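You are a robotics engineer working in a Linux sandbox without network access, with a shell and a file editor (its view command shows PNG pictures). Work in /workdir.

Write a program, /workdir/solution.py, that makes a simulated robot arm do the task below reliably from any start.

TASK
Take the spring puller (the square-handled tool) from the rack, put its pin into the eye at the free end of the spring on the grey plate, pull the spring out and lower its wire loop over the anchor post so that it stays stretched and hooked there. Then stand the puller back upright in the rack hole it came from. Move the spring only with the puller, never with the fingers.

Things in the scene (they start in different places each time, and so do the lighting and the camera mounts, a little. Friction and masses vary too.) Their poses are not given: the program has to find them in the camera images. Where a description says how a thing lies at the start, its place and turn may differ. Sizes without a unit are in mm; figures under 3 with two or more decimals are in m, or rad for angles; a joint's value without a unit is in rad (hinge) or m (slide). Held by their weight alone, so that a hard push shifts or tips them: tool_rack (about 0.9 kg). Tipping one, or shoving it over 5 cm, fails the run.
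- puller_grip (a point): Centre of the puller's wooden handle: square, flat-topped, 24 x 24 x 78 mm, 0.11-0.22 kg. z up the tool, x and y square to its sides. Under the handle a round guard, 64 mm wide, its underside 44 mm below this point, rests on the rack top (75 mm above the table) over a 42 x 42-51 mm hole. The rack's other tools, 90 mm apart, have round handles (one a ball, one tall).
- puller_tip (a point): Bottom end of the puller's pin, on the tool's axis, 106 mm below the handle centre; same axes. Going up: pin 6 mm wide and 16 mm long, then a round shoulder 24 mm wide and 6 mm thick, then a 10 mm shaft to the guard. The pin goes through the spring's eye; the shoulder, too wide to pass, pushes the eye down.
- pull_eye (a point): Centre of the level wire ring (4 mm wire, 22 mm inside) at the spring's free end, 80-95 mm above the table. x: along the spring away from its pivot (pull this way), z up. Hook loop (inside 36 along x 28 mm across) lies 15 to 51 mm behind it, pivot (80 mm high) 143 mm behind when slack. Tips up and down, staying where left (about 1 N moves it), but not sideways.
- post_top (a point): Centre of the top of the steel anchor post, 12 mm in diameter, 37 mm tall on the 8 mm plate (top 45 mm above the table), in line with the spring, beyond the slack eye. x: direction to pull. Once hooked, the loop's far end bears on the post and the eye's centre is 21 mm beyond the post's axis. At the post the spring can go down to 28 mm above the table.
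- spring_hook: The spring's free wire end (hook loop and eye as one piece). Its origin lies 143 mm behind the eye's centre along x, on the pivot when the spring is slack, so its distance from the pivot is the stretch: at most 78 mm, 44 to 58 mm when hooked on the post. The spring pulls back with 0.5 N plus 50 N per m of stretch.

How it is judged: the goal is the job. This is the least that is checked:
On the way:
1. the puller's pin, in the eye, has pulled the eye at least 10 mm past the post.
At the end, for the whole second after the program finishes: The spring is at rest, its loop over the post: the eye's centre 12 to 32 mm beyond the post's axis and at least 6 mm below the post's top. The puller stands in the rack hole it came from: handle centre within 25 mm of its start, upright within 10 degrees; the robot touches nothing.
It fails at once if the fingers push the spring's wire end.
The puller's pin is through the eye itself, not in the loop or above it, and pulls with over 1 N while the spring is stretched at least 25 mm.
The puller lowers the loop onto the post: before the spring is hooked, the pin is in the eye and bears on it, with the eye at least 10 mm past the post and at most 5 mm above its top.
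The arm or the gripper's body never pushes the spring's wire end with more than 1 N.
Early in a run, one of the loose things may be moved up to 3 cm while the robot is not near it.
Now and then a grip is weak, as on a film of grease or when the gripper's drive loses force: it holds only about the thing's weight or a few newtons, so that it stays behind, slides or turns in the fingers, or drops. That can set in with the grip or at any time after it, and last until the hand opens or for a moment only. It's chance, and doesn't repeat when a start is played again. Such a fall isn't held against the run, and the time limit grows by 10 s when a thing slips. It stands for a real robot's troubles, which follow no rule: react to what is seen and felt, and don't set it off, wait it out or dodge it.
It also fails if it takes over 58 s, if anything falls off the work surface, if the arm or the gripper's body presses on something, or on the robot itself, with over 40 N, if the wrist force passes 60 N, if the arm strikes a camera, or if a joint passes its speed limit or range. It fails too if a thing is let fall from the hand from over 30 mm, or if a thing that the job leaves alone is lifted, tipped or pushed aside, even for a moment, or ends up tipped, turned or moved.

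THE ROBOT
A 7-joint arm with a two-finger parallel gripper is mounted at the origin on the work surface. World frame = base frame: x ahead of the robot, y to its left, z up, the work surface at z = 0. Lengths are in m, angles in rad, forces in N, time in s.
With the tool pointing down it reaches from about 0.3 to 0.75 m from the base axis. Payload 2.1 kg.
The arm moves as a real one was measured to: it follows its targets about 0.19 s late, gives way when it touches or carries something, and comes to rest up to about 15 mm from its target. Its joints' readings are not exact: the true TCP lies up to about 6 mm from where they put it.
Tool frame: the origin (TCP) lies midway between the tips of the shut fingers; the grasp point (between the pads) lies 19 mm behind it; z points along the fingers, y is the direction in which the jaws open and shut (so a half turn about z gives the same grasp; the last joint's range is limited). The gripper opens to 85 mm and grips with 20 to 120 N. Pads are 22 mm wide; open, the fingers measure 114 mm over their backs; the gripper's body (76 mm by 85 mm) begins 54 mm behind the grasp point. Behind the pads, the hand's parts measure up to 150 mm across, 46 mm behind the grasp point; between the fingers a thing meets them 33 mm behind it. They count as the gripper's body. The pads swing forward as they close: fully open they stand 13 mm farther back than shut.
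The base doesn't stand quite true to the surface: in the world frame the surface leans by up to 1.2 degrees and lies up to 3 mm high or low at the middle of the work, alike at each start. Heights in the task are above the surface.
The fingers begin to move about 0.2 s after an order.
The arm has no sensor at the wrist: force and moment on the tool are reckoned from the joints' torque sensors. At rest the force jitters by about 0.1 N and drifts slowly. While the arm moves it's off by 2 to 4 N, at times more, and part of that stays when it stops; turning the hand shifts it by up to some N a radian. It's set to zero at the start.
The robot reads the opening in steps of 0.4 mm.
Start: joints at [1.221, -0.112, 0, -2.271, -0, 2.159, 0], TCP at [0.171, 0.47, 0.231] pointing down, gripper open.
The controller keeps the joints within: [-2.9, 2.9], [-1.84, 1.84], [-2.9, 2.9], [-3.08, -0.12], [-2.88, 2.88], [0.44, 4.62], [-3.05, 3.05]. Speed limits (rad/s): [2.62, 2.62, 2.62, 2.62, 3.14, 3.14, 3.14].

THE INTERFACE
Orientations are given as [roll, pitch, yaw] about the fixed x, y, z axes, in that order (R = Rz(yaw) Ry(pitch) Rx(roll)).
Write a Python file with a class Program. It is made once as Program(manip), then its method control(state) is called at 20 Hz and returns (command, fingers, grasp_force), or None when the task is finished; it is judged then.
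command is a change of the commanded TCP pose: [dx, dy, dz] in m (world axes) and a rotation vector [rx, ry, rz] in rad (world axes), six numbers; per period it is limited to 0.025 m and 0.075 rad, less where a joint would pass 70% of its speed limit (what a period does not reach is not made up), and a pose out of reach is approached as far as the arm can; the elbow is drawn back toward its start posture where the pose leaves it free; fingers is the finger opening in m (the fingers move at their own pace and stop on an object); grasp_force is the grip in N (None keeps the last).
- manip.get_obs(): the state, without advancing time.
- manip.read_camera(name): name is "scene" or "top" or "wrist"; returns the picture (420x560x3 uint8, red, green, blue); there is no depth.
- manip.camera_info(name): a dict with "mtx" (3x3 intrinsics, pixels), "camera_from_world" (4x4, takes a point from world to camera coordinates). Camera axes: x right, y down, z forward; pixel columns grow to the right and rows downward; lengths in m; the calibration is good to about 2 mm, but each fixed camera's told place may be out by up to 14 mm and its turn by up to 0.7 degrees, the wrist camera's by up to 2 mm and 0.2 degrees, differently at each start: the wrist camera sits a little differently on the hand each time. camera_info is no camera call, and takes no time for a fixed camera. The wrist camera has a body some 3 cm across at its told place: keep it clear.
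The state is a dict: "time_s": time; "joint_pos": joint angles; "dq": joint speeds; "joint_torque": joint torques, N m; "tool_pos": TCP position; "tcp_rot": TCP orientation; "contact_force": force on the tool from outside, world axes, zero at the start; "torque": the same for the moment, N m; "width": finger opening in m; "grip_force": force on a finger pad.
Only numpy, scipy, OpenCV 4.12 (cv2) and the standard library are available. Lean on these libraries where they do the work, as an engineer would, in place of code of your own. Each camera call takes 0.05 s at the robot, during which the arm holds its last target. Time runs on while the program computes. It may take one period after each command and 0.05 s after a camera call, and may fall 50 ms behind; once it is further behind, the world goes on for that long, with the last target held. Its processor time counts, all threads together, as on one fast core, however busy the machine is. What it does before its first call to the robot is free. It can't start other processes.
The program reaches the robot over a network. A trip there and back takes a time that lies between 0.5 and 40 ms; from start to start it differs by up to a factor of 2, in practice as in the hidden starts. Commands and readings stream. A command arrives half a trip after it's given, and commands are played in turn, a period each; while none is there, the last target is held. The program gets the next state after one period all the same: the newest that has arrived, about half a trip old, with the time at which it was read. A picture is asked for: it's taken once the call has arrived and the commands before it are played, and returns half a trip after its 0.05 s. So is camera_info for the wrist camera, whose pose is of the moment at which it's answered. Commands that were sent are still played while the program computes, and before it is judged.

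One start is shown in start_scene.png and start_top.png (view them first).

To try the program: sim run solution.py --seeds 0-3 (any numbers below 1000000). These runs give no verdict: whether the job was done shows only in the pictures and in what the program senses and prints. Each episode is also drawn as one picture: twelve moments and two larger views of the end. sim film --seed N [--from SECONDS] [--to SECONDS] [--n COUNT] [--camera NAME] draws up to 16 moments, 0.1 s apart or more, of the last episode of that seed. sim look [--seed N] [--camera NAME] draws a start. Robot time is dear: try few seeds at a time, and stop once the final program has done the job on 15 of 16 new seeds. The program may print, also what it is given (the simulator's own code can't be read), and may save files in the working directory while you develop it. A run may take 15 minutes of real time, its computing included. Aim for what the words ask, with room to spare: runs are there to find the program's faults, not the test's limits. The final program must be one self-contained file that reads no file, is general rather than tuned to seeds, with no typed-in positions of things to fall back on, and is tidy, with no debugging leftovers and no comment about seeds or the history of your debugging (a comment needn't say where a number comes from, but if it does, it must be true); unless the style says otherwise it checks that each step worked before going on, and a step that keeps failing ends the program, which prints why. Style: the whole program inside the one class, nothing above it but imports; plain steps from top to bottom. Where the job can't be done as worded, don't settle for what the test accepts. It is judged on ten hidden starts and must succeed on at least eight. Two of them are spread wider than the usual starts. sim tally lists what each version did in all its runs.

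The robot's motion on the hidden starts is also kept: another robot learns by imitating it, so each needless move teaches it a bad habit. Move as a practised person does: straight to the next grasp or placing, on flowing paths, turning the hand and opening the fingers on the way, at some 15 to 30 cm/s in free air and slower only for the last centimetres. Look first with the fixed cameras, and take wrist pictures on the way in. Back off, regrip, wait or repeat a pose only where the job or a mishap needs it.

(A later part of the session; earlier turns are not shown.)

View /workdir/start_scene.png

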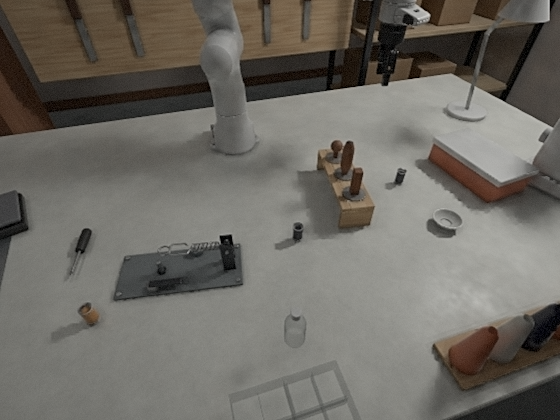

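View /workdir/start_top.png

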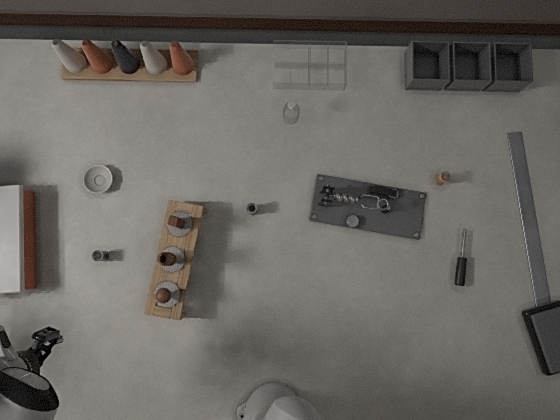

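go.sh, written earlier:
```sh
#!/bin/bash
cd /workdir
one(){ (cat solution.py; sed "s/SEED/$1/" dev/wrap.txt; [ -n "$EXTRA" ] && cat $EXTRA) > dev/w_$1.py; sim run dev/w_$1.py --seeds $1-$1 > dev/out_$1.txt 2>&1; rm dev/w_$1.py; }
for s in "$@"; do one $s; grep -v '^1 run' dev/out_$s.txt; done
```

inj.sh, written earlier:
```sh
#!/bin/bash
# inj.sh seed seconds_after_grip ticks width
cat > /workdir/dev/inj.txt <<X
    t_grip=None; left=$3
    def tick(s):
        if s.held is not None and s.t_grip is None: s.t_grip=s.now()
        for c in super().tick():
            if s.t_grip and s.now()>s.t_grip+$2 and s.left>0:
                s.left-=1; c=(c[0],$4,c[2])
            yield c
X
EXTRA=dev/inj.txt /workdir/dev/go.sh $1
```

```bash
cd /workdir && cat -n solution.py | sed -n 1,400p
```

```bash
cd /workdir && cat -n solution.py | sed -n 400,800p; ls dev; cat dev/inj.sh dev/go.sh dev/ed.py
```

```text
     1	import itertools
     2	
     3	import cv2
     4	import numpy as np
     5	from scipy.spatial.transform import Rotation
     6	
     7	
     8	class Program:
     9	    """Hooks the spring over its post with the puller and stands the puller back in the rack.
    10	
    11	    Poses are [x, y, z, roll, pitch, yaw] or 4x4 matrices. The "hand" frame is the tool frame turned so
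    12	    that z points up when the fingers point down. Things are located by fitting the edges of a shape
    13	    model ("marks": short segments, N x 2 x 3) to a picture. The steps are generators that yield one
    14	    command per period.
    15	    """
    16	
    17	    class Failed(Exception):
    18	        """A step that cannot be made to work."""
    19	
    20	    class Mishap(Exception):
    21	        """Trouble that putting the puller in the rack and gripping it afresh can mend."""
    22	
    23	    # Shapes, m.
    24	    RACK = (0.292, 0.090)
    25	    SLOTS = (-0.09, 0.0, 0.09)
    26	    HOLES = (-0.093, 0.0, 0.093)            # the end holes are longer, outwards
    27	    PLATE = (0.300, 0.130)
    28	    TIP = np.array([0.0, 0.0, -0.106])      # from the handle centre
    29	    HANDLE_HEIGHT = 0.119                   # handle centre of the racked puller, over the table
    30	    PIVOT = np.array([-0.1205, 0.0, 0.080])  # from the plate's centre, on the table
    31	    SLACK = 0.143                           # pivot to eye
    32	
    33	    # Motion.
    34	    SPEED = 0.21                            # mean speed in free air, m/s
    35	    TURN = 0.7                              # mean turning speed, rad/s
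    36	    LAGS = (0.20, 0.25, 0.30, 0.35)         # the arm is at the mean of its targets of so many s ago
    37	    OPEN = 0.056
    38	    GRIP = 90.0
    39	    CARRY = 0.148                           # the tip's height on the way, clear of the spring's bracket
    40	    PAST_POST = 0.031                       # the eye this far past the post puts the loop's middle over it
    41	    PLAY = 0.008                            # of the pin in the eye
    42	    GRASP_DEPTH = 0.004                     # TCP below the handle centre
    43	    FLIP = np.diag([1.0, -1.0, -1.0, 1.0])
    44	
    45	    def __init__(self, manip):
    46	        self.manip = manip
    47	        cv2.setNumThreads(1)
    48	        self.make_view(np.zeros((8, 8, 3), np.uint8), np.eye(3), np.eye(4))  # builds OpenCV's colour tables
    49	        self.steps = self.job()
    50	
    51	    def control(self, state):
    52	        self.state = state
    53	        try:
    54	            return next(self.steps, None)
    55	        except self.Failed as why:
    56	            print(f"Stopped: {why}")
    57	            return None
    58	
    59	    # ------------------------------------------------------------------ the job
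    60	
    61	    def job(self):
    62	        self.start_motion()
    63	        self.survey()
    64	        yield from self.tick()
    65	        self.hooked = False
    66	        for attempt in range(5):
    67	            try:
    68	                if attempt:
    69	                    yield from self.recover()
    70	                if not self.hooked:
    71	                    yield from self.take_puller()
    72	                    yield from self.lift_puller()
    73	                    yield from self.hook_spring()
    74	                    yield from self.rack_puller()
    75	                return
    76	            except self.Mishap as why:
    77	                print(f"Mishap at {self.now():.1f} s: {why}")
    78	        raise self.Failed("too many mishaps")
    79	
    80	    def survey(self):
    81	        """Find the rack, the puller's hole and the plate with the fixed cameras."""
    82	        self.mount = self.manip.camera_info("wrist")
    83	        self.mount["camera_from_hand"] = self.mount["camera_from_world"] @ self.hand(self.manip.get_obs())
    84	        top, scene = self.fixed_view("top"), self.fixed_view("scene")
    85	        near = {0: (0.012, 0.002), 1: (0.012, 0.002), 5: (0.06, 0.02)}
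    86	        flat = [0.02, 0.02, 0, 0, 0, 0.1]
    87	
    88	        self.rack = self.match_rectangle(top, self.RACK, 0.075, lambda red, warm: np.clip(warm, 0, 0.3))
    89	        wood, model = self.wood_view(top), self.rack_model(top)
    90	        self.rack = self.refine(wood, model, self.search(wood, model, self.rack, near), flat, (1.5, 1))
    91	        if self.support(wood, model(self.rack)) < 0.25:
    92	            raise self.Failed("the rack is not to be seen")
    93	        wood, model = self.wood_view(scene), self.rack_model(scene)
    94	        beside = self.search(wood, model, self.rack, {0: (0.05, 0.003), 1: (0.05, 0.003)})
    95	        beside = self.refine(wood, model, beside, flat, (1.5, 1))
    96	        scores = self.handle_scores(top, self.rack) + 2 * self.handle_scores(scene, beside)
    97	        self.slot = max(itertools.permutations(range(3)), key=lambda slots: scores[range(3), slots].sum())[0]
    98	
    99	        model = self.plate_model()
   100	        plate = self.match_rectangle(top, self.PLATE, 0.008,
   101	                                     lambda red, warm: np.clip(-red - 3 * np.clip(warm, 0, 1), 0, 0.35))
   102	        ways = [np.r_[plate[:5], plate[5] + turn, 0.048, 0.05, 0] for turn in (0, np.pi)]
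   103	        self.plate = self.search(top, model, min(ways, key=lambda way: self.bracket_brightness(top, way)), near)
   104	        if self.support(top, model(self.plate)) < 0.2:
   105	            raise self.Failed("the plate is not to be seen")
   106	
   107	    def take_puller(self):
   108	        """Fly to the puller, looking on the way in, and grip its handle from above."""
   109	        self.fingers = self.OPEN
   110	        end = self.move(self.over_slot(0.105))
   111	        yield from self.until(end - 0.3)
   112	        if self.locate_rack((yield from self.look())):
   113	            self.move(self.over_slot(0.105), 0.4)
   114	            yield from self.until(end)
   115	            self.move(self.over_slot(0.08), 0.5)
   116	        yield from self.until(end + 0.15)
   117	        if not self.puller_is_racked((yield from self.look())):
   118	            yield from self.until(self.move(self.over_slot(0.13)) + 0.3)
   119	            if not self.puller_is_racked((yield from self.look())):
   120	                raise self.Mishap("the puller is not to be seen in the rack")
   121	
   122	        handle = self.matrix([*self.handle[:3], 0, 0, self.handle[5]])
   123	        above = self.shifted(handle, self.goal[2, 3] - handle[2, 3])
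   124	        aside = np.linalg.norm(self.difference(above, self.goal)[:3])
   125	        yield from self.until(self.move(above, 0.4 + 5 * aside) - 0.4)
   126	        yield from self.until(self.move(self.shifted(handle, -self.GRASP_DEPTH), 0.8))
   127	        yield from self.close_on(handle)
   128	
   129	    def close_on(self, puller):
   130	        if not (yield from self.settle(0.004, 0.006)):
   131	            raise self.Mishap("the hand does not get to the handle")
   132	        self.fingers = 0.0
   133	        yield from self.until(self.now() + 0.3)
   134	        yield from self.wait_for(lambda: self.state["grip_force"] > 15, 0.6)
   135	        if not 0.020 < self.state["width"] < 0.030:
   136	            raise self.Mishap("the handle is not between the fingers")
   137	        self.held = self.pose(np.linalg.inv(self.hand(self.state)) @ puller)
   138	        self.held[[1, 3, 5]] = 0    # the jaws centre and square the handle
   139	
   140	    def lift_puller(self):
   141	        """Centre the puller in its hole, so that its shoulder clears the rack, and draw it out."""
   142	        centre = self.with_tip_at(self.hole() + self.TIP + (0, 0, self.HANDLE_HEIGHT + 0.010), self.pose(self.goal)[5])
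   143	        self.move(centre, 0.3)
   144	        self.lean(-0.004, -0.004)
   145	        view = yield from self.look()
   146	        self.gauge_held(view)
   147	        self.rack[2] += (view["hand"] @ self.matrix(self.held))[2, 3] - self.over_slot(0)[2, 3]
   148	        room = (0.0045 if self.slot == 1 else 0.007, 0.0045)
   149	        yield from self.wait_for(lambda: all(abs(self.miss(centre)[:2] @ self.matrix(self.rack)[:2, :2]) < room), 1.5)
   150	        lift = self.lift_between(self.at_spring(self.eye()[0], 0)) - 0.010
   151	        yield from self.until(self.move(self.shifted(centre, lift), lift / 0.135) - 0.3)
   152	        self.check_grip((yield from self.look()))
   153	
   154	    def hook_spring(self):
   155	        for _ in range(3):
   156	            yield from self.approach_eye()
   157	            if (yield from self.pull_over_post()):
   158	                yield from self.lower_onto_post()
   159	            yield from self.leave_spring()
   160	            if self.hooked:
   161	                return
   162	            print("The spring is not hooked; trying again.")
   163	            self.halt()
   164	        raise self.Failed("the spring would not hook")
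   165	
   166	    def approach_eye(self):
   167	        end = self.move(self.at_spring(self.eye()[0], self.CARRY))
   168	        yield from self.until(end - 0.6)
   169	        view = yield from self.look()
   170	        self.check_grip(view)
   171	        if self.locate_plate(view):
   172	            self.move(self.at_spring(self.eye()[0], self.CARRY), 0.5)
   173	            yield from self.until(end - 0.25)
   174	            self.move(self.at_spring(self.eye()[0], 0.118), 0.6)
   175	        yield from self.until(end + 0.1)
   176	        for _ in range(3):
   177	            view = yield from self.look()
   178	            self.check_grip(view)
   179	            if self.locate_plate(view):
   180	                return
   181	            yield from self.until(self.move(self.at_spring(self.eye()[0] - 0.05, self.CARRY)) + 0.3)
   182	        raise self.Failed("the spring is not to be seen")
   183	
   184	    def pull_over_post(self):
   185	        """Put the pin through the eye and draw the loop over the post. Returns whether it is there."""
   186	        eye, (post, tilt, _) = self.eye(), self.plate[6:]
   187	        yield from self.until(self.move(self.at_spring(eye[0], eye[2] + 0.012), 0.4) - 0.15)
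   188	        yield from self.settle(0.003, 0.008)
   189	        depth = min(eye[2] - 0.019, 0.062)
   190	        yield from self.until(self.move(self.at_spring(eye[0], depth), 0.65) - 0.1)
   191	
   192	        self.pulled = post + self.PAST_POST + self.PLAY
   193	        height = min(self.PIVOT[2] + (self.pulled - self.PIVOT[0]) * np.tan(tilt) - 0.018, 0.050)
   194	        yield from self.until(self.move(self.at_spring(self.pulled, height), 0.9, self.give()))
   195	        for _ in range(3):
   196	            view = yield from self.look()
   197	            self.locate_held(view)
   198	            tip = self.apply(np.linalg.inv(self.matrix(self.plate)) @ view["hand"] @ self.matrix(self.held), self.TIP)
   199	            if not self.locate_hook(view, tip + (-self.PLAY, 0, 0.015)):
   200	                break
   201	            short = self.pulled - tip[0]
   202	            self.pulled = tip[0] + post + self.PAST_POST - self.eye()[0]
   203	            if short < 0.015:
   204	                return True
   205	            yield from self.until(self.move(self.at_spring(self.pulled, height), 0.5) + 0.2)
   206	        yield from self.until(self.move(self.at_spring(eye[0], depth), 0.8, -self.give()))
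   207	        return False
   208	
   209	    def lower_onto_post(self):
   210	        """Press the loop down over the post, then ease back until the pin stands free in the eye."""
   211	        self.move(self.at_spring(self.pulled, self.tip_height(self.goal)), 0.25)
   212	        yield from self.settle(0.005, 0.01)
   213	        yield from self.until(self.move(self.at_spring(self.pulled, 0.0115), 0.7))
   214	        yield from self.settle(0.006, 0.004)
   215	        self.lean(-0.004)
   216	        yield from self.until(self.move(self.at_spring(self.plate[6] + 0.022, 0.014), 0.5, -self.give()) + 0.1)
   217	        yield from self.settle(0.004, 0.01)
   218	
   219	    def leave_spring(self):
   220	        """Lift the pin out, set off for the rack and look back at the spring."""
   221	        rise = self.CARRY - self.tip_height(self.goal)
   222	        self.lean(-0.003)
   223	        yield from self.until(self.move(self.shifted(self.goal, rise), 0.95) - 0.35)
   224	        self.head_for_rack()
   225	        start = self.hand(self.state)
   226	        yield from self.wait_for(lambda: np.hypot(*self.difference(self.hand(self.state), start)[:2]) > 0.025, 2.0)
   227	        view = yield from self.look()
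   228	        self.locate_held(view)
   229	        self.hooked = self.spring_is_hooked(view)
   230	
   231	    def head_for_rack(self):
   232	        self.lift = self.lift_between(self.goal)
   233	        self.arrival = self.move(self.at_hole(self.lift))
   234	
   235	    def rack_puller(self):
   236	        """Finish the way to the rack, lower the puller into its hole, let go and see that it stands."""
   237	        yield from self.until(self.arrival - 0.35)
   238	        for _ in range(3):
   239	            self.locate_held((yield from self.look()))
   240	            above = self.at_hole(self.lift)
   241	            yield from self.until(self.move(above, max(0.3, 1.5 * self.time_to(above))) - 0.2)
   242	            self.lean(0.002, 0.002)
   243	            yield from self.until(self.move(self.at_hole(0.075), max(0.4, (self.lift - 0.075) / 0.12)) - 0.25)
   244	            yield from self.settle(0.005, 0.02)
   245	            end = self.move(self.at_hole(0.002), 0.9)
   246	            yield from self.wait_for(lambda: self.now() > end + 0.1 or self.error[2] < -0.012, 1.0)
   247	            if (yield from self.settle(0.008, 0.006, 0.3)):
   248	                break
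   249	            print("The puller does not go into the hole; trying again.")
   250	            self.halt()
   251	            self.lift = 0.135
   252	            yield from self.until(self.move(self.at_hole(self.lift)) + 0.3)
   253	            self.locate_rack((yield from self.look()))
   254	        else:
   255	            raise self.Failed("the puller does not go into the hole")
   256	
   257	        self.fingers, self.held = self.OPEN, None
   258	        yield from self.until(self.now() + 0.15)
   259	        if not (yield from self.wait_for(lambda: self.state["width"] > 0.028, 1.0)):
   260	            raise self.Failed("the fingers do not open")
   261	        end = self.move(self.goal @ self.matrix([0, 0, 0.09, 0, 0, 0]), 0.6)
   262	        if self.goal[2, 2] < 0.95:
   263	            yield from self.until(self.move(self.shifted(self.goal, 0.08), 0.8) - 0.3)
   264	            end = self.move(self.over_slot(0.105))
   265	        yield from self.until(end + 0.2)
   266	        if not self.puller_is_racked((yield from self.look())):
   267	            raise self.Mishap("the puller does not stand in its hole")
   268	
   269	    # ------------------------------------------------------------------ after a mishap
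   270	
   271	    def recover(self):
   272	        """Get the puller back into the rack from wherever it is, and leave the hand open above it."""
   273	        self.halt()
   274	        if self.held is None:
   275	            if not (yield from self.find_puller()):
   276	                return
   277	            yield from self.pick_up_puller()
   278	        elif np.hypot(*(self.goal[:2, 3] - self.hole()[:2])) < 0.03:
   279	            self.lift = max(0.075, self.goal[2, 3] - self.at_hole(0)[2, 3])
   280	            self.arrival = self.now() + 0.6
   281	        else:
   282	            rise = max(0, self.CARRY - self.tip_height(self.goal))
   283	            yield from self.until(self.move(self.shifted(self.goal, rise), 0.5) - 0.3)
   284	            self.head_for_rack()
   285	        yield from self.rack_puller()
   286	
   287	    def find_puller(self):
   288	        """Rise and look for the puller. Returns False if it is in its hole, True if it lies about."""
   289	        self.fingers = self.OPEN
   290	        x, y = self.goal[:2, 3]
   291	        yield from self.until(self.move(self.shifted(self.goal, max(0, 0.22 - self.goal[2, 3]))) - 0.3)
   292	        if np.hypot(*((x, y) - self.hole()[:2])) < 0.12:
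   293	            yield from self.until(self.move(self.over_slot(0.12)) + 0.3)
   294	            if self.puller_is_racked((yield from self.look())):
   295	                return False
   296	        for ahead, aside in ((0, 0), (-0.15, 0), (0.13, 0), (0, 0.5), (0, -0.5)):
   297	            radius, bearing = np.clip(np.hypot(x, y) + ahead, 0.33, 0.66), np.arctan2(y, x) + aside
   298	            spot = self.matrix([radius * np.cos(bearing), radius * np.sin(bearing), 0.35, 0, 0, bearing])
   299	            yield from self.until(self.move(spot) + 0.4)
   300	            if self.locate_fallen_puller((yield from self.look())):
   301	                return True
   302	        raise self.Failed("the puller is lost")
   303	
   304	    def pick_up_puller(self):
   305	        """Grip the fallen puller at a slant, stand it upright in the air and set off for the rack."""
   306	        over = self.pose(self.slanted_grasp()[0])
   307	        yield from self.until(self.move(self.matrix([*self.fallen[:2], 0.17, 0, 0, over[5]])) + 0.4)
   308	        if not self.locate_fallen_puller((yield from self.look())):
   309	            raise self.Mishap("the fallen puller is no longer seen")
   310	        grasp, puller = self.slanted_grasp()
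   311	        self.fingers = 0.046
   312	        yield from self.until(self.move(grasp @ self.matrix([0, 0, 0.06, 0, 0, 0])) - 0.1)
   313	        yield from self.until(self.move(grasp, 0.7) + 0.1)
   314	        yield from self.close_on(puller)
   315	        self.gauge_held((yield from self.look()))
   316	        yield from self.until(self.move(self.shifted(self.goal, 0.2), 1.2) - 0.4)
   317	        self.lift = 0.195
   318	        start, end = self.pose(self.goal), self.pose(self.at_hole(self.lift))
   319	        halfway = [*(start[:2] + end[:2]) / 2, 0.32, 0, 0, (start[5] + end[5]) / 2]
   320	        yield from self.until(self.move(self.matrix(halfway)) - 0.5)
   321	        self.arrival = self.move(self.at_hole(self.lift))
   322	
   323	    def slanted_grasp(self):
   324	        """The most slanted hand pose on the fallen puller that has room, and the puller's pose with y along the jaws."""
   325	        puller = self.matrix(self.fallen)
   326	        outwards = puller[:3, 3] * (1, 1, 0) / np.hypot(*puller[:2, 3])
   327	        turns = [puller @ self.matrix([0, 0, 0, 0, 0, quarter * np.pi / 2]) for quarter in range(4)]
   328	        level = sorted(turns, key=lambda turned: abs(turned[2, 1]))[:2]
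   329	        # Of the two, keep the last joint from its limit first, and the camera away from the table second.
   330	        puller = max(level, key=lambda turned: np.cross(outwards, turned[:3, 1])[2] - 0.4 * np.sign(turned[2, 0]))
   331	        lean = np.arctan2(-puller[2, 0], puller[2, 2])
   332	        for share in (0.37, 0.28, 0.18):
   333	            grasp = puller @ self.matrix([0, 0, 0.006, 0, (share - 1) * lean, 0]) @ self.matrix([0, 0, -0.013, 0, 0, 0])
   334	            wrist = grasp[:2, 3] + 0.3 * grasp[:2, 2]
   335	            if self.has_room(grasp) and self.has_room(grasp, rack=True) and 0.22 < np.linalg.norm(wrist) < 0.76:
   336	                return grasp, puller
   337	        raise self.Failed("the puller has fallen where the hand has no room to pick it up")
   338	
   339	    def has_room(self, hand, rack=False):
   340	        """Whether the hand, taken as balls, is clear of the spring (or of the rack and its tools), taken as boxes."""
   341	        balls = np.array([(0, 0.03, 0.01, 0.012), (0, -0.03, 0.01, 0.012), (0, 0.045, 0.06, 0.025), (0, -0.045, 0.06, 0.025),
   342	                          (0, 0, 0.11, 0.048), (0, 0, 0.18, 0.05), (-0.07, -0.015, 0.14, 0.03), (0, 0, 0.3, 0.08)])
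   343	        frame, boxes = self.plate, [((-0.135, -0.02, 0), (0.09, 0.02, 0.097))]
   344	        if rack:
   345	            frame, boxes = self.rack, [((-0.146, -0.045, 0), (0.146, 0.045, 0.08)), ((-0.11, -0.02, 0), (0.11, 0.02, 0.19))]
   346	        centres = self.apply(np.linalg.inv(self.matrix(frame)) @ hand, balls[:, :3])
   347	        return all((np.linalg.norm(centres - np.clip(centres, *box), axis=1) > balls[:, 3]).all() for box in boxes)
   348	
   349	    # ------------------------------------------------------------------ places
   350	
   351	    def hole(self):
   352	        """The point on the table under the puller's hole."""
   353	        return self.apply(self.matrix(self.rack), np.array([self.HOLES[self.slot], 0, 0]))
   354	
   355	    def eye(self):
   356	        """The eye's centre in the plate frame."""
   357	        tilt, stretch = self.plate[7:]
   358	        return self.PIVOT + (self.SLACK + stretch) * np.array([np.cos(tilt), 0, np.sin(tilt)])
   359	
   360	    def give(self):
   361	        """How far the arm yields to the stretched spring."""
   362	        return 0.010 * self.matrix(self.plate)[:3, 0]
   363	
   364	    def tip_height(self, hand):
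   365	        return self.apply(np.linalg.inv(self.matrix(self.plate)) @ hand @ self.matrix(self.held), self.TIP)[2]
   366	
   367	    def lift_between(self, far):
   368	        """How high the puller must be over its seat for a straight way to a far pose past the other handles."""
   369	        way = far[:2, 3] - self.hole()[:2]
   370	        along, across = self.matrix(self.rack)[:2, :2].T @ way / np.linalg.norm(way)
   371	        neighbour_ahead = self.SLOTS[self.slot] * along <= 0
   372	        return 0.195 if neighbour_ahead and 0.09 * abs(across) < 0.05 else 0.135
   373	
   374	    def over_slot(self, height):
   375	        """The hand pose at a height over where the centre of the racked puller's handle should be."""
   376	        point = self.apply(self.matrix(self.rack), np.array([self.SLOTS[self.slot], 0, self.HANDLE_HEIGHT + height]))
   377	        return self.matrix([*point, 0, 0, self.rack[5]])
   378	
   379	    def with_tip_at(self, point, yaw):
   380	        """The hand pose that holds the puller upright with its tip at a point."""
   381	        return self.matrix([*(point - self.TIP), 0, 0, yaw]) @ np.linalg.inv(self.matrix(self.held))
   382	
   383	    def at_spring(self, along, height):
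   384	        """The tip on the spring's line, with the jaws along the pull so that it cannot swivel the puller."""
   385	        yaw = self.plate[5] % np.pi - np.pi / 2
   386	        return self.with_tip_at(self.apply(self.matrix(self.plate), np.array([along, 0, height])), yaw)
   387	
   388	    def at_hole(self, lift):
   389	        """The puller over its seat; a slanted hand comes from the side of the rack that has room and is in reach."""
   390	        seat = self.hole() + self.TIP + (0, 0, self.HANDLE_HEIGHT)
   391	        hand = self.with_tip_at(seat, self.rack[5])
   392	        if abs(self.held[4]) > 0.35:
   393	            sides = [self.with_tip_at(seat, self.rack[5] + turn) for turn in (-np.pi / 2, np.pi / 2)]
   394	            hand = min(sides, key=lambda side: abs(np.linalg.norm(side[:2, 3] + 0.3 * side[:2, 2]) - 0.5) - self.has_room(side))
   395	        return self.shifted(hand, lift)
   396	
   397	    # ------------------------------------------------------------------ motion
   398	
   399	    def start_motion(self):
   400	        self.origin = self.goal = self.sent = self.hand(self.state)
```

```text
   400	        self.origin = self.goal = self.sent = self.hand(self.state)
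   401	        self.moves = []
   402	        self.trim, self.error, self.load = np.zeros(6), np.zeros(6), 0.0
   403	        self.fingers, self.held = self.state["width"], None
   404	
   405	    def now(self):
   406	        return self.state["time_s"]
   407	
   408	    def hand(self, state):
   409	        return self.matrix(np.r_[state["tool_pos"], state["tcp_rot"]]) @ self.FLIP
   410	
   411	    def move(self, goal, duration=None, give=(0, 0, 0)):
   412	        """Add a smooth stroke to those under way, so that they blend and end at goal. Returns its end time.
   413	
   414	        give is how far the arm will yield to a load taken up during the stroke; the command leads by that.
   415	        """
   416	        duration = duration or max(0.6, self.time_to(goal))
   417	        self.moves.append((self.now(), duration, self.difference(goal, self.goal), np.array(give)))
   418	        self.goal = goal
   419	        return self.now() + duration
   420	
   421	    def lean(self, outwards, leftwards=0):
   422	        """Lead the command against the swerve that joint friction causes where the arm reverses."""
   423	        x, y = self.goal[:2, 3] / np.hypot(*self.goal[:2, 3])
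   424	        self.move(self.goal, 0.3, (outwards * x - leftwards * y, outwards * y + leftwards * x, 0))
   425	
   426	    def time_to(self, goal):
   427	        stroke = self.difference(goal, self.goal)
   428	        return max(np.linalg.norm(stroke[:3]) / self.SPEED, np.linalg.norm(stroke[3:]) / self.TURN)
   429	
   430	    def halt(self):
   431	        """Give up what is left of the strokes under way."""
   432	        self.origin = self.goal = self.planned(self.now())
   433	        self.moves = []
   434	
   435	    def planned(self, time, leaning=False):
   436	        pose = self.origin
   437	        for start, duration, stroke, give in self.moves:
   438	            u = min(max((time - start) / duration, 0), 1)
   439	            pose = self.offset(pose, (stroke + leaning * np.r_[give, 0, 0, 0]) * u * u * (3 - 2 * u))
   440	        return pose
   441	
   442	    def miss(self, wanted):
   443	        """How far the working point (the puller's tip if it is held, else the TCP) is from a hand pose."""
   444	        point = np.eye(4) if self.held is None else self.shifted(self.matrix(self.held), self.TIP[2])
   445	        return self.difference(wanted @ point, self.hand(self.state) @ point)
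   446	
   447	    def tick(self):
   448	        """One period: follow the plan, and trim away the arm's standing error."""
   449	        while self.moves and sum(self.moves[0][:2]) < self.now() - max(self.LAGS):
   450	            _, _, stroke, give = self.moves.pop(0)
   451	            self.origin = self.offset(self.origin, stroke)
   452	            self.trim[:3] += give
   453	        misses = np.array([self.miss(self.planned(self.now() - lag)) for lag in self.LAGS])
   454	        self.error = misses.mean(0)
   455	        speed = np.linalg.norm(misses[0, :3] - misses[-1, :3]) / np.ptp(self.LAGS)
   456	        slack = np.repeat([0, 0.025], 3)    # the wrist's friction is not worth fighting
   457	        correction = (self.error - np.clip(self.error, -slack, slack)) / (1 + speed / 0.15)
   458	        limit = np.repeat([0.025, 0.1], 3)
   459	        self.trim = np.clip(self.trim + 0.13 * correction, -limit, limit)
   460	        target = self.offset(self.planned(self.now(), leaning=True), self.trim + 0.4 * correction)
   461	        command = self.difference(target, self.sent)
   462	        command /= max(1, np.linalg.norm(command[:3]) / 0.022, np.linalg.norm(command[3:]) / 0.065)
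   463	        self.sent = self.offset(self.sent, command)
   464	        self.load += 0.3 * (np.linalg.norm(self.state["contact_force"]) - self.load)
   465	        if self.load > 22:
   466	            raise self.Failed("the hand has run into something")
   467	        if self.held is not None and self.state["width"] < 0.016:
   468	            self.held = None
   469	            raise self.Mishap("the puller has left the fingers")
   470	        yield command, self.fingers, self.GRIP
   471	
   472	    def until(self, time):
   473	        while self.now() < time - 0.02:
   474	            yield from self.tick()
   475	
   476	    def wait_for(self, condition, patience):
   477	        deadline = self.now() + patience
   478	        while not condition() and self.now() < deadline:
   479	            yield from self.tick()
   480	        return condition()
   481	
   482	    def settle(self, level, upright, patience=1.5):
   483	        """Go on as soon as the working point follows its plan within a level and an upright tolerance."""
   484	        return (yield from self.wait_for(lambda: np.hypot(*self.error[:2]) < level and abs(self.error[2]) < upright, patience))
   485	
   486	    # ------------------------------------------------------------------ looking
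   487	
   488	    def fixed_view(self, name):
   489	        info = self.manip.camera_info(name)
   490	        return self.make_view(self.manip.read_camera(name), info["mtx"], info["camera_from_world"])
   491	
   492	    def look(self):
   493	        """Take a wrist picture without stopping; the hand's pose at that moment is interpolated."""
   494	        before = self.state
   495	        image = self.manip.read_camera("wrist")
   496	        self.state = after = self.manip.get_obs()
   497	        share = 1 - 0.058 / (after["time_s"] - before["time_s"])    # of the way from one reading to the other
   498	        hand = self.offset(self.hand(before), share * self.difference(self.hand(after), self.hand(before)))
   499	        view = self.make_view(image, self.mount["mtx"], self.mount["camera_from_hand"] @ np.linalg.inv(hand))
   500	        yield from self.tick()
   501	        return dict(view, hand=hand)
   502	
   503	    def past_hand(self, view):
   504	        """The view without the edges of the gripper and of the puller in it."""
   505	        half = self.state["width"] / 2
   506	        finger = np.array([(-0.012, half - 0.002, -0.003), (-0.012, half + 0.016, -0.003), (-0.016, half + 0.05, 0.06),
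   507	                           (-0.016, half - 0.004, 0.04), (0.05, half + 0.09, 0.06), (0.05, half - 0.004, 0.04)])
   508	        bodies = [finger, finger * (1, -1, 1)]
   509	        if self.held is not None:
   510	            rims = [self.ring((0, 0, z), radius, 24)[:, 0] for z, radius in ((-0.042, 0.0335), (0.039, 0.018))]
   511	            bodies.append(self.apply(self.matrix(self.held), np.concatenate(rims)))
   512	        clear = view["clear"].copy()
   513	        for body in bodies:
   514	            points = self.apply(view["P"] @ view["hand"], body)
   515	            cv2.fillConvexPoly(clear, cv2.convexHull(np.int32(points[:, :2] / points[:, 2:])), 0)
   516	        both = cv2.merge([clear, clear])
   517	        return dict(view, edges=view["edges"] * both, broad=view["broad"] * both, clear=clear)
   518	
   519	    def locate_rack(self, view):
   520	        wood, model = self.past_hand(self.wood_view(view)), self.rack_model(view)
   521	        both = dict(wood, edges=(wood["edges"] + view["edges"] * wood["clear"][..., None]) / 2)
   522	        rack = self.search(wood, model, self.rack, {0: (0.06, 0.004), 1: (0.06, 0.004)}, "broad")
   523	        rack = self.search(both, model, rack, {0: (0.006, 0.002), 1: (0.006, 0.002), 2: (0.012, 0.004), 5: (0.06, 0.02)})
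   524	        rack = self.refine(both, model, rack, [0.02, 0.02, 0.005, 0.003, 0.003, 0.1], (3, 2, 1.5, 1))
   525	        found = self.support(wood, model(rack)) > 0.25
   526	        if found:
   527	            self.rack = rack
   528	        return found
   529	
   530	    def puller_is_racked(self, view):
   531	        """Locate the rack, and the puller in it."""
   532	        if not self.locate_rack(view):
   533	            return False
   534	        tries = []
   535	        for turn in np.arange(-0.7, 0.8, 0.1):
   536	            pose = self.pose(self.over_slot(0)) + [0, 0, 0, 0, 0, turn]
   537	            model = self.puller_model(view, pose)
   538	            pose = self.search(view, model, pose, {0: (0.012, 0.0015), 1: (0.010, 0.0015)})
   539	            tries.append((self.support(view, model(pose)), *pose))
   540	        pose = np.array(max(tries)[1:])
   541	        model = self.puller_model(view, pose)
   542	        self.handle = self.refine(view, model, pose, [0.01, 0.01, 0.001, 0.005, 0.005, 0.2], (2, 1.5, 1))
   543	        return self.support(view, model(self.handle)) > 0.33
   544	
   545	    def locate_fallen_puller(self, view):
   546	        """Try the puller's ways of lying on every patch of wood colour that could be its handle."""
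   547	        view = self.past_hand(view)
   548	        broad, best = dict(view, edges=view["broad"]), 0.0
   549	        for ray in self.wood_patches(view):
   550	            tries = []
   551	            for lean, height, spin in ((1.8, 0.024, 0), (1.15, 0.047, 0), (1.15, 0.047, 0.5), (1.15, 0.047, -0.5)):
   552	                spot = view["eye"] + ray * (height + 0.005 - view["eye"][2]) / ray[2]
   553	                for heading in np.arange(0, 2 * np.pi, 0.15):
   554	                    pose = np.r_[spot, Rotation.from_euler("ZYZ", (heading, lean, spin)).as_euler("xyz")]
   555	                    tries.append((self.support(broad, self.whole_puller(view, pose)), *pose))
   556	            for _, *pose in sorted(tries, reverse=True)[:4]:
   557	                start, marks = self.matrix(pose), self.whole_puller(view, pose)
   558	
   559	                def model(change):
   560	                    return self.apply(self.offset(start, change) @ np.linalg.inv(start), marks)
   561	
   562	                change = self.search(view, model, np.zeros(6), {0: (0.009, 0.0015), 1: (0.009, 0.0015), 5: (0.1, 0.025)})
   563	                change = self.refine(view, model, change, [0.01, 0.01, 0.004, 0.1, 0.1, 0.1])
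   564	                support = self.support(view, model(change), least_seen=0.85)
   565	                if support > best:
   566	                    best, self.fallen = support, self.pose(self.offset(start, change))
   567	        return best > 0.28
   568	
   569	    def wood_patches(self, view):
   570	        """Rays to the handle-sized patches of wood colour within reach, leaving out the rack and its tools."""
   571	        red, _, blue = cv2.split(cv2.GaussianBlur(view["image"].astype(np.float32), (0, 0), 1.5))
   572	        warmth = (red - blue) / (red + blue + 20)
   573	        wood = np.uint8((warmth - np.median(warmth) > 0.08) & (view["clear"] > 0))
   574	        for x, y, z in ((0.151, 0.05, 0.075), (0.11, 0.02, 0.195)):
   575	            box = np.array(list(itertools.product((-x, x), (-y, y), (0, z))))
   576	            corners = self.apply(view["P"] @ self.matrix(self.rack), box)
   577	            if corners[:, 2].min() > 0.02:
   578	                cv2.fillConvexPoly(wood, cv2.convexHull(np.int32(corners[:, :2] / corners[:, 2:])), 0)
   579	        _, _, stats, centres = cv2.connectedComponentsWithStats(wood)
   580	        for area, centre in zip(stats[1:, cv2.CC_STAT_AREA], centres[1:]):
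   581	            ray = np.linalg.solve(view["P"][:, :3], np.r_[centre, 1])
   582	            depth = (0.025 - view["eye"][2]) / ray[2]
   583	            in_reach = np.hypot(*(view["eye"] + depth * ray)[:2]) < 0.8
   584	            if in_reach and 0.0009 < area * (depth / self.mount["mtx"][0, 0]) ** 2 < 0.005:
   585	                yield ray
   586	
   587	    def in_hand(self, view):
   588	        """The view in the hand's frame."""
   589	        return dict(view, P=view["P"] @ view["hand"], eye=self.apply(np.linalg.inv(view["hand"]), view["eye"]))
   590	
   591	    def gauge_held(self, view):
   592	        """Measure where the puller sits in the fingers that have just closed on it."""
   593	        view = self.in_hand(view)
   594	        model = self.puller_model(view, self.held, outline=True)
   595	        pose = self.search(view, model, self.held, {0: (0.005, 0.001), 1: (0.003, 0.001), 2: (0.004, 0.001)})
   596	        pose = self.refine(view, model, pose, [0.005, 0.002, 0.002, 0.01, 0.005, 0.003], (2, 1.5, 1))
   597	        if self.support(view, model(pose)) > 0.28:
   598	            self.held = pose
   599	
   600	    def locate_held(self, view):
   601	        """Follow the puller as it may slide or swivel between the pads. Returns whether it has."""
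   602	        view = self.in_hand(view)
   603	        pads, before = np.array([0, 0, 0.019]), self.matrix(self.held)
   604	        marks = self.puller_model(view, self.held, outline=True)(self.held)
   605	        guard = self.apply(before, self.wire([(0, 0, -0.040), (0, 0, -0.042)], 1))
   606	
   607	        def slip(p):
   608	            swivel, slide, sideways, rock = p
   609	            return self.matrix([*pads, rock, swivel, 0]) @ self.matrix([*(slide * before[:3, 2] + (sideways, 0, 0) - pads), 0, 0, 0])
   610	
   611	        def model(p):
   612	            return self.apply(slip(p), marks)
   613	
   614	        def fit(swivels, slides):
   615	            tries = [self.search(view, model, np.array([swivel, slide, 0, 0]), {0: (0.06, 0.01), 1: (0.009, 0.0015)})
   616	                     for swivel, slide in itertools.product(swivels, slides)]
   617	            p = max(tries, key=lambda p: self.support(view, model(p)))
   618	            p = self.refine(view, model, p, [0.02, 0.003, 0.001, 0.01], (2, 1.5, 1))
   619	            return p, self.support(view, model(p))
   620	
   621	        p, support = fit([0], [0])
   622	        if support < 0.32:
   623	            p, support = fit(np.arange(-5, 6) * 0.12, (0, -0.018, -0.036))
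   624	        shown = np.linalg.norm(self.project(view, self.apply(slip(p), guard))[0] - self.project(view, guard)[0])
   625	        slipped = shown > 3 and support > max(0.26, self.support(view, marks) + 0.05)
   626	        if slipped:
   627	            self.held = self.pose(slip(p) @ before)
   628	        return slipped
   629	
   630	    def check_grip(self, view):
   631	        if self.locate_held(view):
   632	            raise self.Mishap("the puller has slipped in the fingers")
   633	
   634	    def locate_plate(self, view):
   635	        view, model = self.past_hand(view), self.plate_model()
   636	        plate = self.search(view, model, self.plate, {0: (0.048, 0.004), 1: (0.048, 0.004)}, "broad")
   637	        plate = self.search(view, model, plate, {0: (0.006, 0.0015), 1: (0.006, 0.0015), 2: (0.012, 0.003), 5: (0.015, 0.015)})
   638	        plate = self.search(view, model, plate, {6: (0.008, 0.001), 7: (0.06, 0.01)})
   639	        plate = self.refine(view, model, plate, [0.02, 0.02, 0.01, 0.005, 0.005, 0.1, 0.005, 0.03, 0], (3, 2, 1.5, 1))
   640	        found = self.support(view, model(plate)) > 0.28
   641	        if found:
   642	            self.plate = plate
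   643	        return found
   644	
   645	    def locate_hook(self, view, eye):
   646	        """Look for the hook with its eye near a point in the plate frame."""
   647	        view, model = self.past_hand(view), self.plate_model(hook_only=True)
   648	        x, _, z = eye - self.PIVOT
   649	        plate = np.r_[self.plate[:7], np.arctan2(z, x), np.hypot(x, z) - self.SLACK]
   650	        plate = self.search(view, model, plate, {7: (0.05, 0.005), 8: (0.012, 0.001)})
   651	        plate = self.refine(view, model, plate, [0] * 7 + [0.02, 0.005], (2, 1.5, 1))
   652	        found = self.support(view, model(plate)) > 0.28
   653	        if found:
   654	            self.plate = plate
   655	        return found
   656	
   657	    def spring_is_hooked(self, view):
   658	        self.locate_plate(view)
   659	        if self.locate_hook(view, np.array([self.plate[6] + 0.021, 0, 0.032])):
   660	            past, _, height = self.eye() - (self.plate[6], 0, 0)
   661	            return 0.014 < past < 0.030 and height < 0.039
   662	        self.plate[8] = 0
   663	        return False
   664	
   665	    def handle_scores(self, view, rack):
   666	        """How well each kind of handle (rows: square, tall, ball) fits each slot (columns)."""
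   667	        scores = np.zeros((3, 3))
   668	        for (row, kind), (column, slot) in itertools.product(enumerate(("square", "tall", "ball")), enumerate(self.SLOTS)):
   669	            foot = self.apply(self.matrix(rack), np.array([slot, 0, 0.075]))
   670	            model = self.rigid(self.handle_outline(kind, view["eye"] - foot))
   671	            pose = self.search(view, model, np.r_[foot, 0, 0, 0], {0: (0.004, 0.002), 1: (0.004, 0.002)})
   672	            scores[row, column] = self.support(view, model(pose))
   673	        return scores
   674	
   675	    def bracket_brightness(self, view, plate):
   676	        """How bright the picture is where the black bracket of the spring's pivot would be."""
   677	        inside = np.array(list(itertools.product((-0.008, 0, 0.008), (-0.017, 0, 0.017), (-0.03, -0.01, 0.01))))
   678	        points = self.apply(view["P"] @ self.matrix(plate), self.PIVOT + inside)
   679	        return cv2.remap(view["image"], np.float32([points[:, :2] / points[:, 2:]]), None, cv2.INTER_LINEAR).mean()
   680	
   681	    def match_rectangle(self, view, size, height, feature):
   682	        """The pose of the level rectangle within reach that stands out most in a colour feature."""
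   683	        cell, corner, cells = 0.006, (0.12, -0.6), (130, 200)
   684	        to_image = view["P"] @ [[cell, 0, corner[0]], [0, cell, corner[1]], [0, 0, height], [0, 0, 1]]
   685	        flat = cv2.warpPerspective(cv2.blur(view["image"], (3, 3)), to_image, cells,
   686	                                   flags=cv2.WARP_INVERSE_MAP | cv2.INTER_LINEAR, borderMode=cv2.BORDER_REPLICATE)
   687	        flat = np.log(flat.astype(np.float32) + 5)
   688	        flat -= np.median(flat, (0, 1))
   689	        flat = feature(flat[..., 0], flat[..., 0] - flat[..., 2])
   690	        distance = np.hypot(*np.meshgrid(*(c + cell * np.arange(n) for c, n in zip(corner, cells))))
   691	        in_reach = np.uint8((distance > 0.25) & (distance < 0.82))
   692	        found = []
   693	        for yaw in range(-90, 90, 5):
   694	            inner, outer = np.zeros((2, 65, 65), np.float32)
   695	            for mask, margin in ((inner, 0), (outer, 0.04)):
   696	                box = cv2.boxPoints(((32, 32), (np.array(size) + margin) / cell, yaw))
   697	                cv2.fillConvexPoly(mask, np.int32(np.round(box * 16)), 1, shift=4)
   698	            score = cv2.filter2D(flat, -1, inner / inner.sum() - (outer - inner) / (outer - inner).sum())
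   699	            _, best, _, at = cv2.minMaxLoc(score, in_reach)
   700	            found.append((best, *(np.array(at) * cell + corner), 0, 0, 0, np.radians(yaw)))
   701	        return np.array(max(found)[1:])
   702	
   703	    # ------------------------------------------------------------------ shape models
   704	
   705	    def rigid(self, marks):
   706	        return lambda pose: self.apply(self.matrix(pose), marks)
   707	
   708	    def rack_model(self, view):
   709	        """The rack's outline and the three guards; a side that faces the camera is outlined by its lower edge."""
   710	        eye = self.apply(np.linalg.inv(self.matrix(self.rack)), view["eye"])
   711	        x, y = np.array(self.RACK) / 2
   712	        parts = [self.ring((slot, 0, 0.079), 0.0315, 16) for slot in self.SLOTS]
   713	        for sign in (-1, 1):
   714	            end, side = (0.0 if sign * eye[0] > x else 0.075), (0.062 if sign * eye[1] > y else 0.075)
   715	            parts += [self.wire([(sign * x, -y, end), (sign * x, y, end)], 0.003),
   716	                      self.wire([(-x, sign * y, side), (x, sign * y, side)], 0.008)]
   717	        return self.rigid(np.concatenate(parts))
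   718	
   719	    def handle_outline(self, kind, eye):
   720	        """A handle's outline seen from eye, both relative to the rack top under it."""
   721	        sight = eye / np.linalg.norm(eye)
   722	        side = np.cross((0, 0, 1), sight)
   723	        side /= np.linalg.norm(side)
   724	        if kind == "ball":
   725	            return self.ring((0, 0, 0), 0.019, 24) @ np.array([side, np.cross(sight, side), sight]) + (0, 0, 0.048)
   726	        profile = {"tall": [(0.010, 0.012), (0.016, 0.045), (0.016, 0.080), (0.009, 0.112)],
   727	                   "square": [(0.0145, 0.012), (0.0145, 0.082)]}[kind]
   728	        flanks = [self.wire([sign * radius * side + (0, 0, z) for radius, z in profile], 0.008) for sign in (-1, 1)]
   729	        return np.concatenate(flanks + [self.ring((0, 0, profile[-1][1]), profile[-1][0], 12)])
   730	
   731	    def puller_model(self, view, pose, outline=False):
   732	        """The edges of the handle and the guard that face the camera when the puller is near pose."""
   733	        eye = self.apply(np.linalg.inv(self.matrix(pose)), view["eye"])
   734	        half = np.array([0.0116, 0.0116, 0.0385])
   735	        parts = []
   736	        for (a, b, c), i, j in itertools.product(((0, 1, 2), (1, 2, 0), (2, 0, 1)), (-1, 1), (-1, 1)):
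   737	            if sum((i * eye[a] > half[a], j * eye[b] > half[b])) in ((1,) if outline else (1, 2)):
   738	                ends = np.zeros((2, 3))
   739	                ends[:, a], ends[:, b], ends[:, c] = i * half[a], j * half[b], (-half[c], half[c])
   740	                parts.append(self.wire(ends, 0.008 if c == 2 else 0.003))
   741	        rim = self.ring((0, 0, -0.040), 0.0315, 60)
   742	        rim[(rim[:, 0, :2] * (eye[:2] - rim[:, 0, :2])).sum(1) > 0, :, 2] = -0.043
   743	        slabs = (np.array([-half, half])[:, None] - rim[:, 0]) / (eye - rim[:, 0])
   744	        behind_handle = np.maximum(slabs.min(0).max(1), 0) < slabs.max(0).min(1)
   745	        return self.rigid(np.concatenate(parts + [rim[~behind_handle]]))
   746	
   747	    def whole_puller(self, view, pose):
   748	        """The marks of the puller at pose, with its shaft, shoulder and pin."""
   749	        side = np.cross((0, 0, 1), self.apply(np.linalg.inv(self.matrix(pose)), view["eye"]))
   750	        side /= np.linalg.norm(side)
   751	        parts = [self.ring((0, 0, -0.087), 0.012, 16)]
   752	        for sign, (radius, top, bottom) in itertools.product((-1, 1), ((0.005, -0.050, -0.082), (0.003, -0.092, -0.106))):
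   753	            parts.append(self.wire([sign * radius * side + (0, 0, z) for z in (top, bottom)], 0.002))
   754	        return np.concatenate([self.puller_model(view, pose)(pose), self.rigid(np.concatenate(parts))(pose)])
   755	
   756	    def plate_model(self, hook_only=False):
   757	        """Parameters: the plate's pose, the post's x on it, the spring's tilt and its stretch."""
   758	        x, y = np.array(self.PLATE) / 2
   759	        bolts = [self.ring((i * 0.138, j * 0.053, 0.012), 0.0055, 20) for i in (-1, 1) for j in (-1, 1)]
   760	        bracket = [self.rectangle(-0.1345, -0.1065, j * 0.015, j * 0.019, 0.094, 0.007) for j in (-1, 1)]
   761	        base = np.concatenate([self.rectangle(-x, x, -y, y, 0.008, 0.014)] + bolts + bracket)
   762	        post = np.concatenate([self.ring((0, 0, 0.045), 0.0055, 12), self.ring((0, 0, 0.011), 0.010, 16)])
   763	        hook = self.hook_marks()
   764	
   765	        def model(p):
   766	            marks = self.apply(self.matrix([*self.PIVOT, 0, -p[7], 0]), hook + (self.SLACK + p[8], 0, 0))
   767	            return self.apply(self.matrix(p), marks if hook_only else np.concatenate([marks, base, post + (p[6], 0, 0)]))
   768	        return model
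   769	
   770	    def hook_marks(self):
   771	        """Both edges of the wire of the eye and of the loop, about the eye's centre."""
   772	        parts = [self.ring((0, 0, 0), radius, 20) for radius in (0.0112, 0.0148)]
   773	        for path in ([(-0.020, -0.016, 0), (-0.047, -0.016, 0), (-0.054, -0.009, 0)],
   774	                     [(-0.020, 0.016, 0), (-0.053, 0.016, 0), (-0.060, 0.005, 0)]):
   775	            middle = self.wire(path, 0.0035)
   776	            across = np.cross(middle[:, 1] - middle[:, 0], (0, 0, 1))[:, None]
   777	            across *= 0.0018 / np.linalg.norm(across, axis=2, keepdims=True)
   778	            parts += [middle + across, middle - across]
   779	        return np.concatenate(parts)
   780	
   781	    def rectangle(self, x0, x1, y0, y1, z, step):
   782	        return self.wire([(x0, y0, z), (x1, y0, z), (x1, y1, z), (x0, y1, z), (x0, y0, z)], step)
   783	
   784	    @staticmethod
   785	    def wire(corners, step):
   786	        parts = []
   787	        for a, b in zip(np.array(corners[:-1]), np.array(corners[1:])):
   788	            length = np.linalg.norm(b - a)
   789	            count = max(1, round(length / step))
   790	            along = (np.arange(count)[:, None] + 0.5) / count + np.array([-1e-4, 1e-4]) / length
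   791	            parts.append(a + along[..., None] * (b - a))
   792	        return np.concatenate(parts)
   793	
   794	    @staticmethod
   795	    def ring(centre, radius, count):
   796	        angle = np.linspace(0, 2 * np.pi, count, endpoint=False)[:, None] + [-0.01, 0.01]
   797	        return np.stack([np.cos(angle), np.sin(angle), 0 * angle], -1) * radius + centre
   798	
   799	    # ------------------------------------------------------------------ fitting a model to a picture
   800	
cap.py
caplist.txt
common.py
dr.py
dr2.py
ed.py
fal.py
fly.py
fr.py
go.sh
inj.sh
inj.txt
out_0.txt
out_1.txt
out_10.txt
out_11.txt
out_12.txt
out_13.txt
out_14.txt
out_15.txt
out_16.txt
out_17.txt
out_18.txt
out_19.txt
out_2.txt
out_20.txt
out_21.txt
out_3.txt
out_4.txt
out_5.txt
out_6.txt
out_7.txt
out_8.txt
out_9.txt
pl.py
probe.txt
show.py
summ.py
t1.py
t10.py
t11.py
t12.py
t2.py
t3.py
t4.py
t5.py
t6.py
t7.py
t8.py
t9.py
touch.txt
tr.py
vis.py
wrap.txt
zoom.py
#!/bin/bash
# inj.sh seed seconds_after_grip ticks width
cat > /workdir/dev/inj.txt <<X
    t_grip=None; left=$3
    def tick(s):
        if s.held is not None and s.t_grip is None: s.t_grip=s.now()
        for c in super().tick():
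            if s.t_grip and s.now()>s.t_grip+$2 and s.left>0:
                s.left-=1; c=(c[0],$4,c[2])
            yield c
    def close_on(s,p):
        if s.t_grip: s.L['mount']=s.mount; _pk.dump(s.L, open('data/run_$1.pkl', 'wb'))
        yield from super().close_on(p)
X
EXTRA=dev/inj.txt /workdir/dev/go.sh $1
#!/bin/bash
cd /workdir
one(){ (cat solution.py; sed "s/SEED/$1/" dev/wrap.txt; [ -n "$EXTRA" ] && cat $EXTRA) > dev/w_$1.py; sim run dev/w_$1.py --seeds $1-$1 > dev/out_$1.txt 2>&1; rm dev/w_$1.py; }
for s in "$@"; do one $s; grep -v '^1 run' dev/out_$s.txt; done
class Ed:
    def __init__(s): s.s=open('/workdir/solution.py').read()
    def rep(s,a,b):
        assert s.s.count(a)==1,(a,s.s.count(a)); s.s=s.s.replace(a,b)
    def between(s,a,b,new):
        i=s.s.index(a); j=s.s.index(b,i); s.s=s.s[:i]+new+s.s[j:]
    def save(s): open('/workdir/solution.py','w').write(s.s)
```

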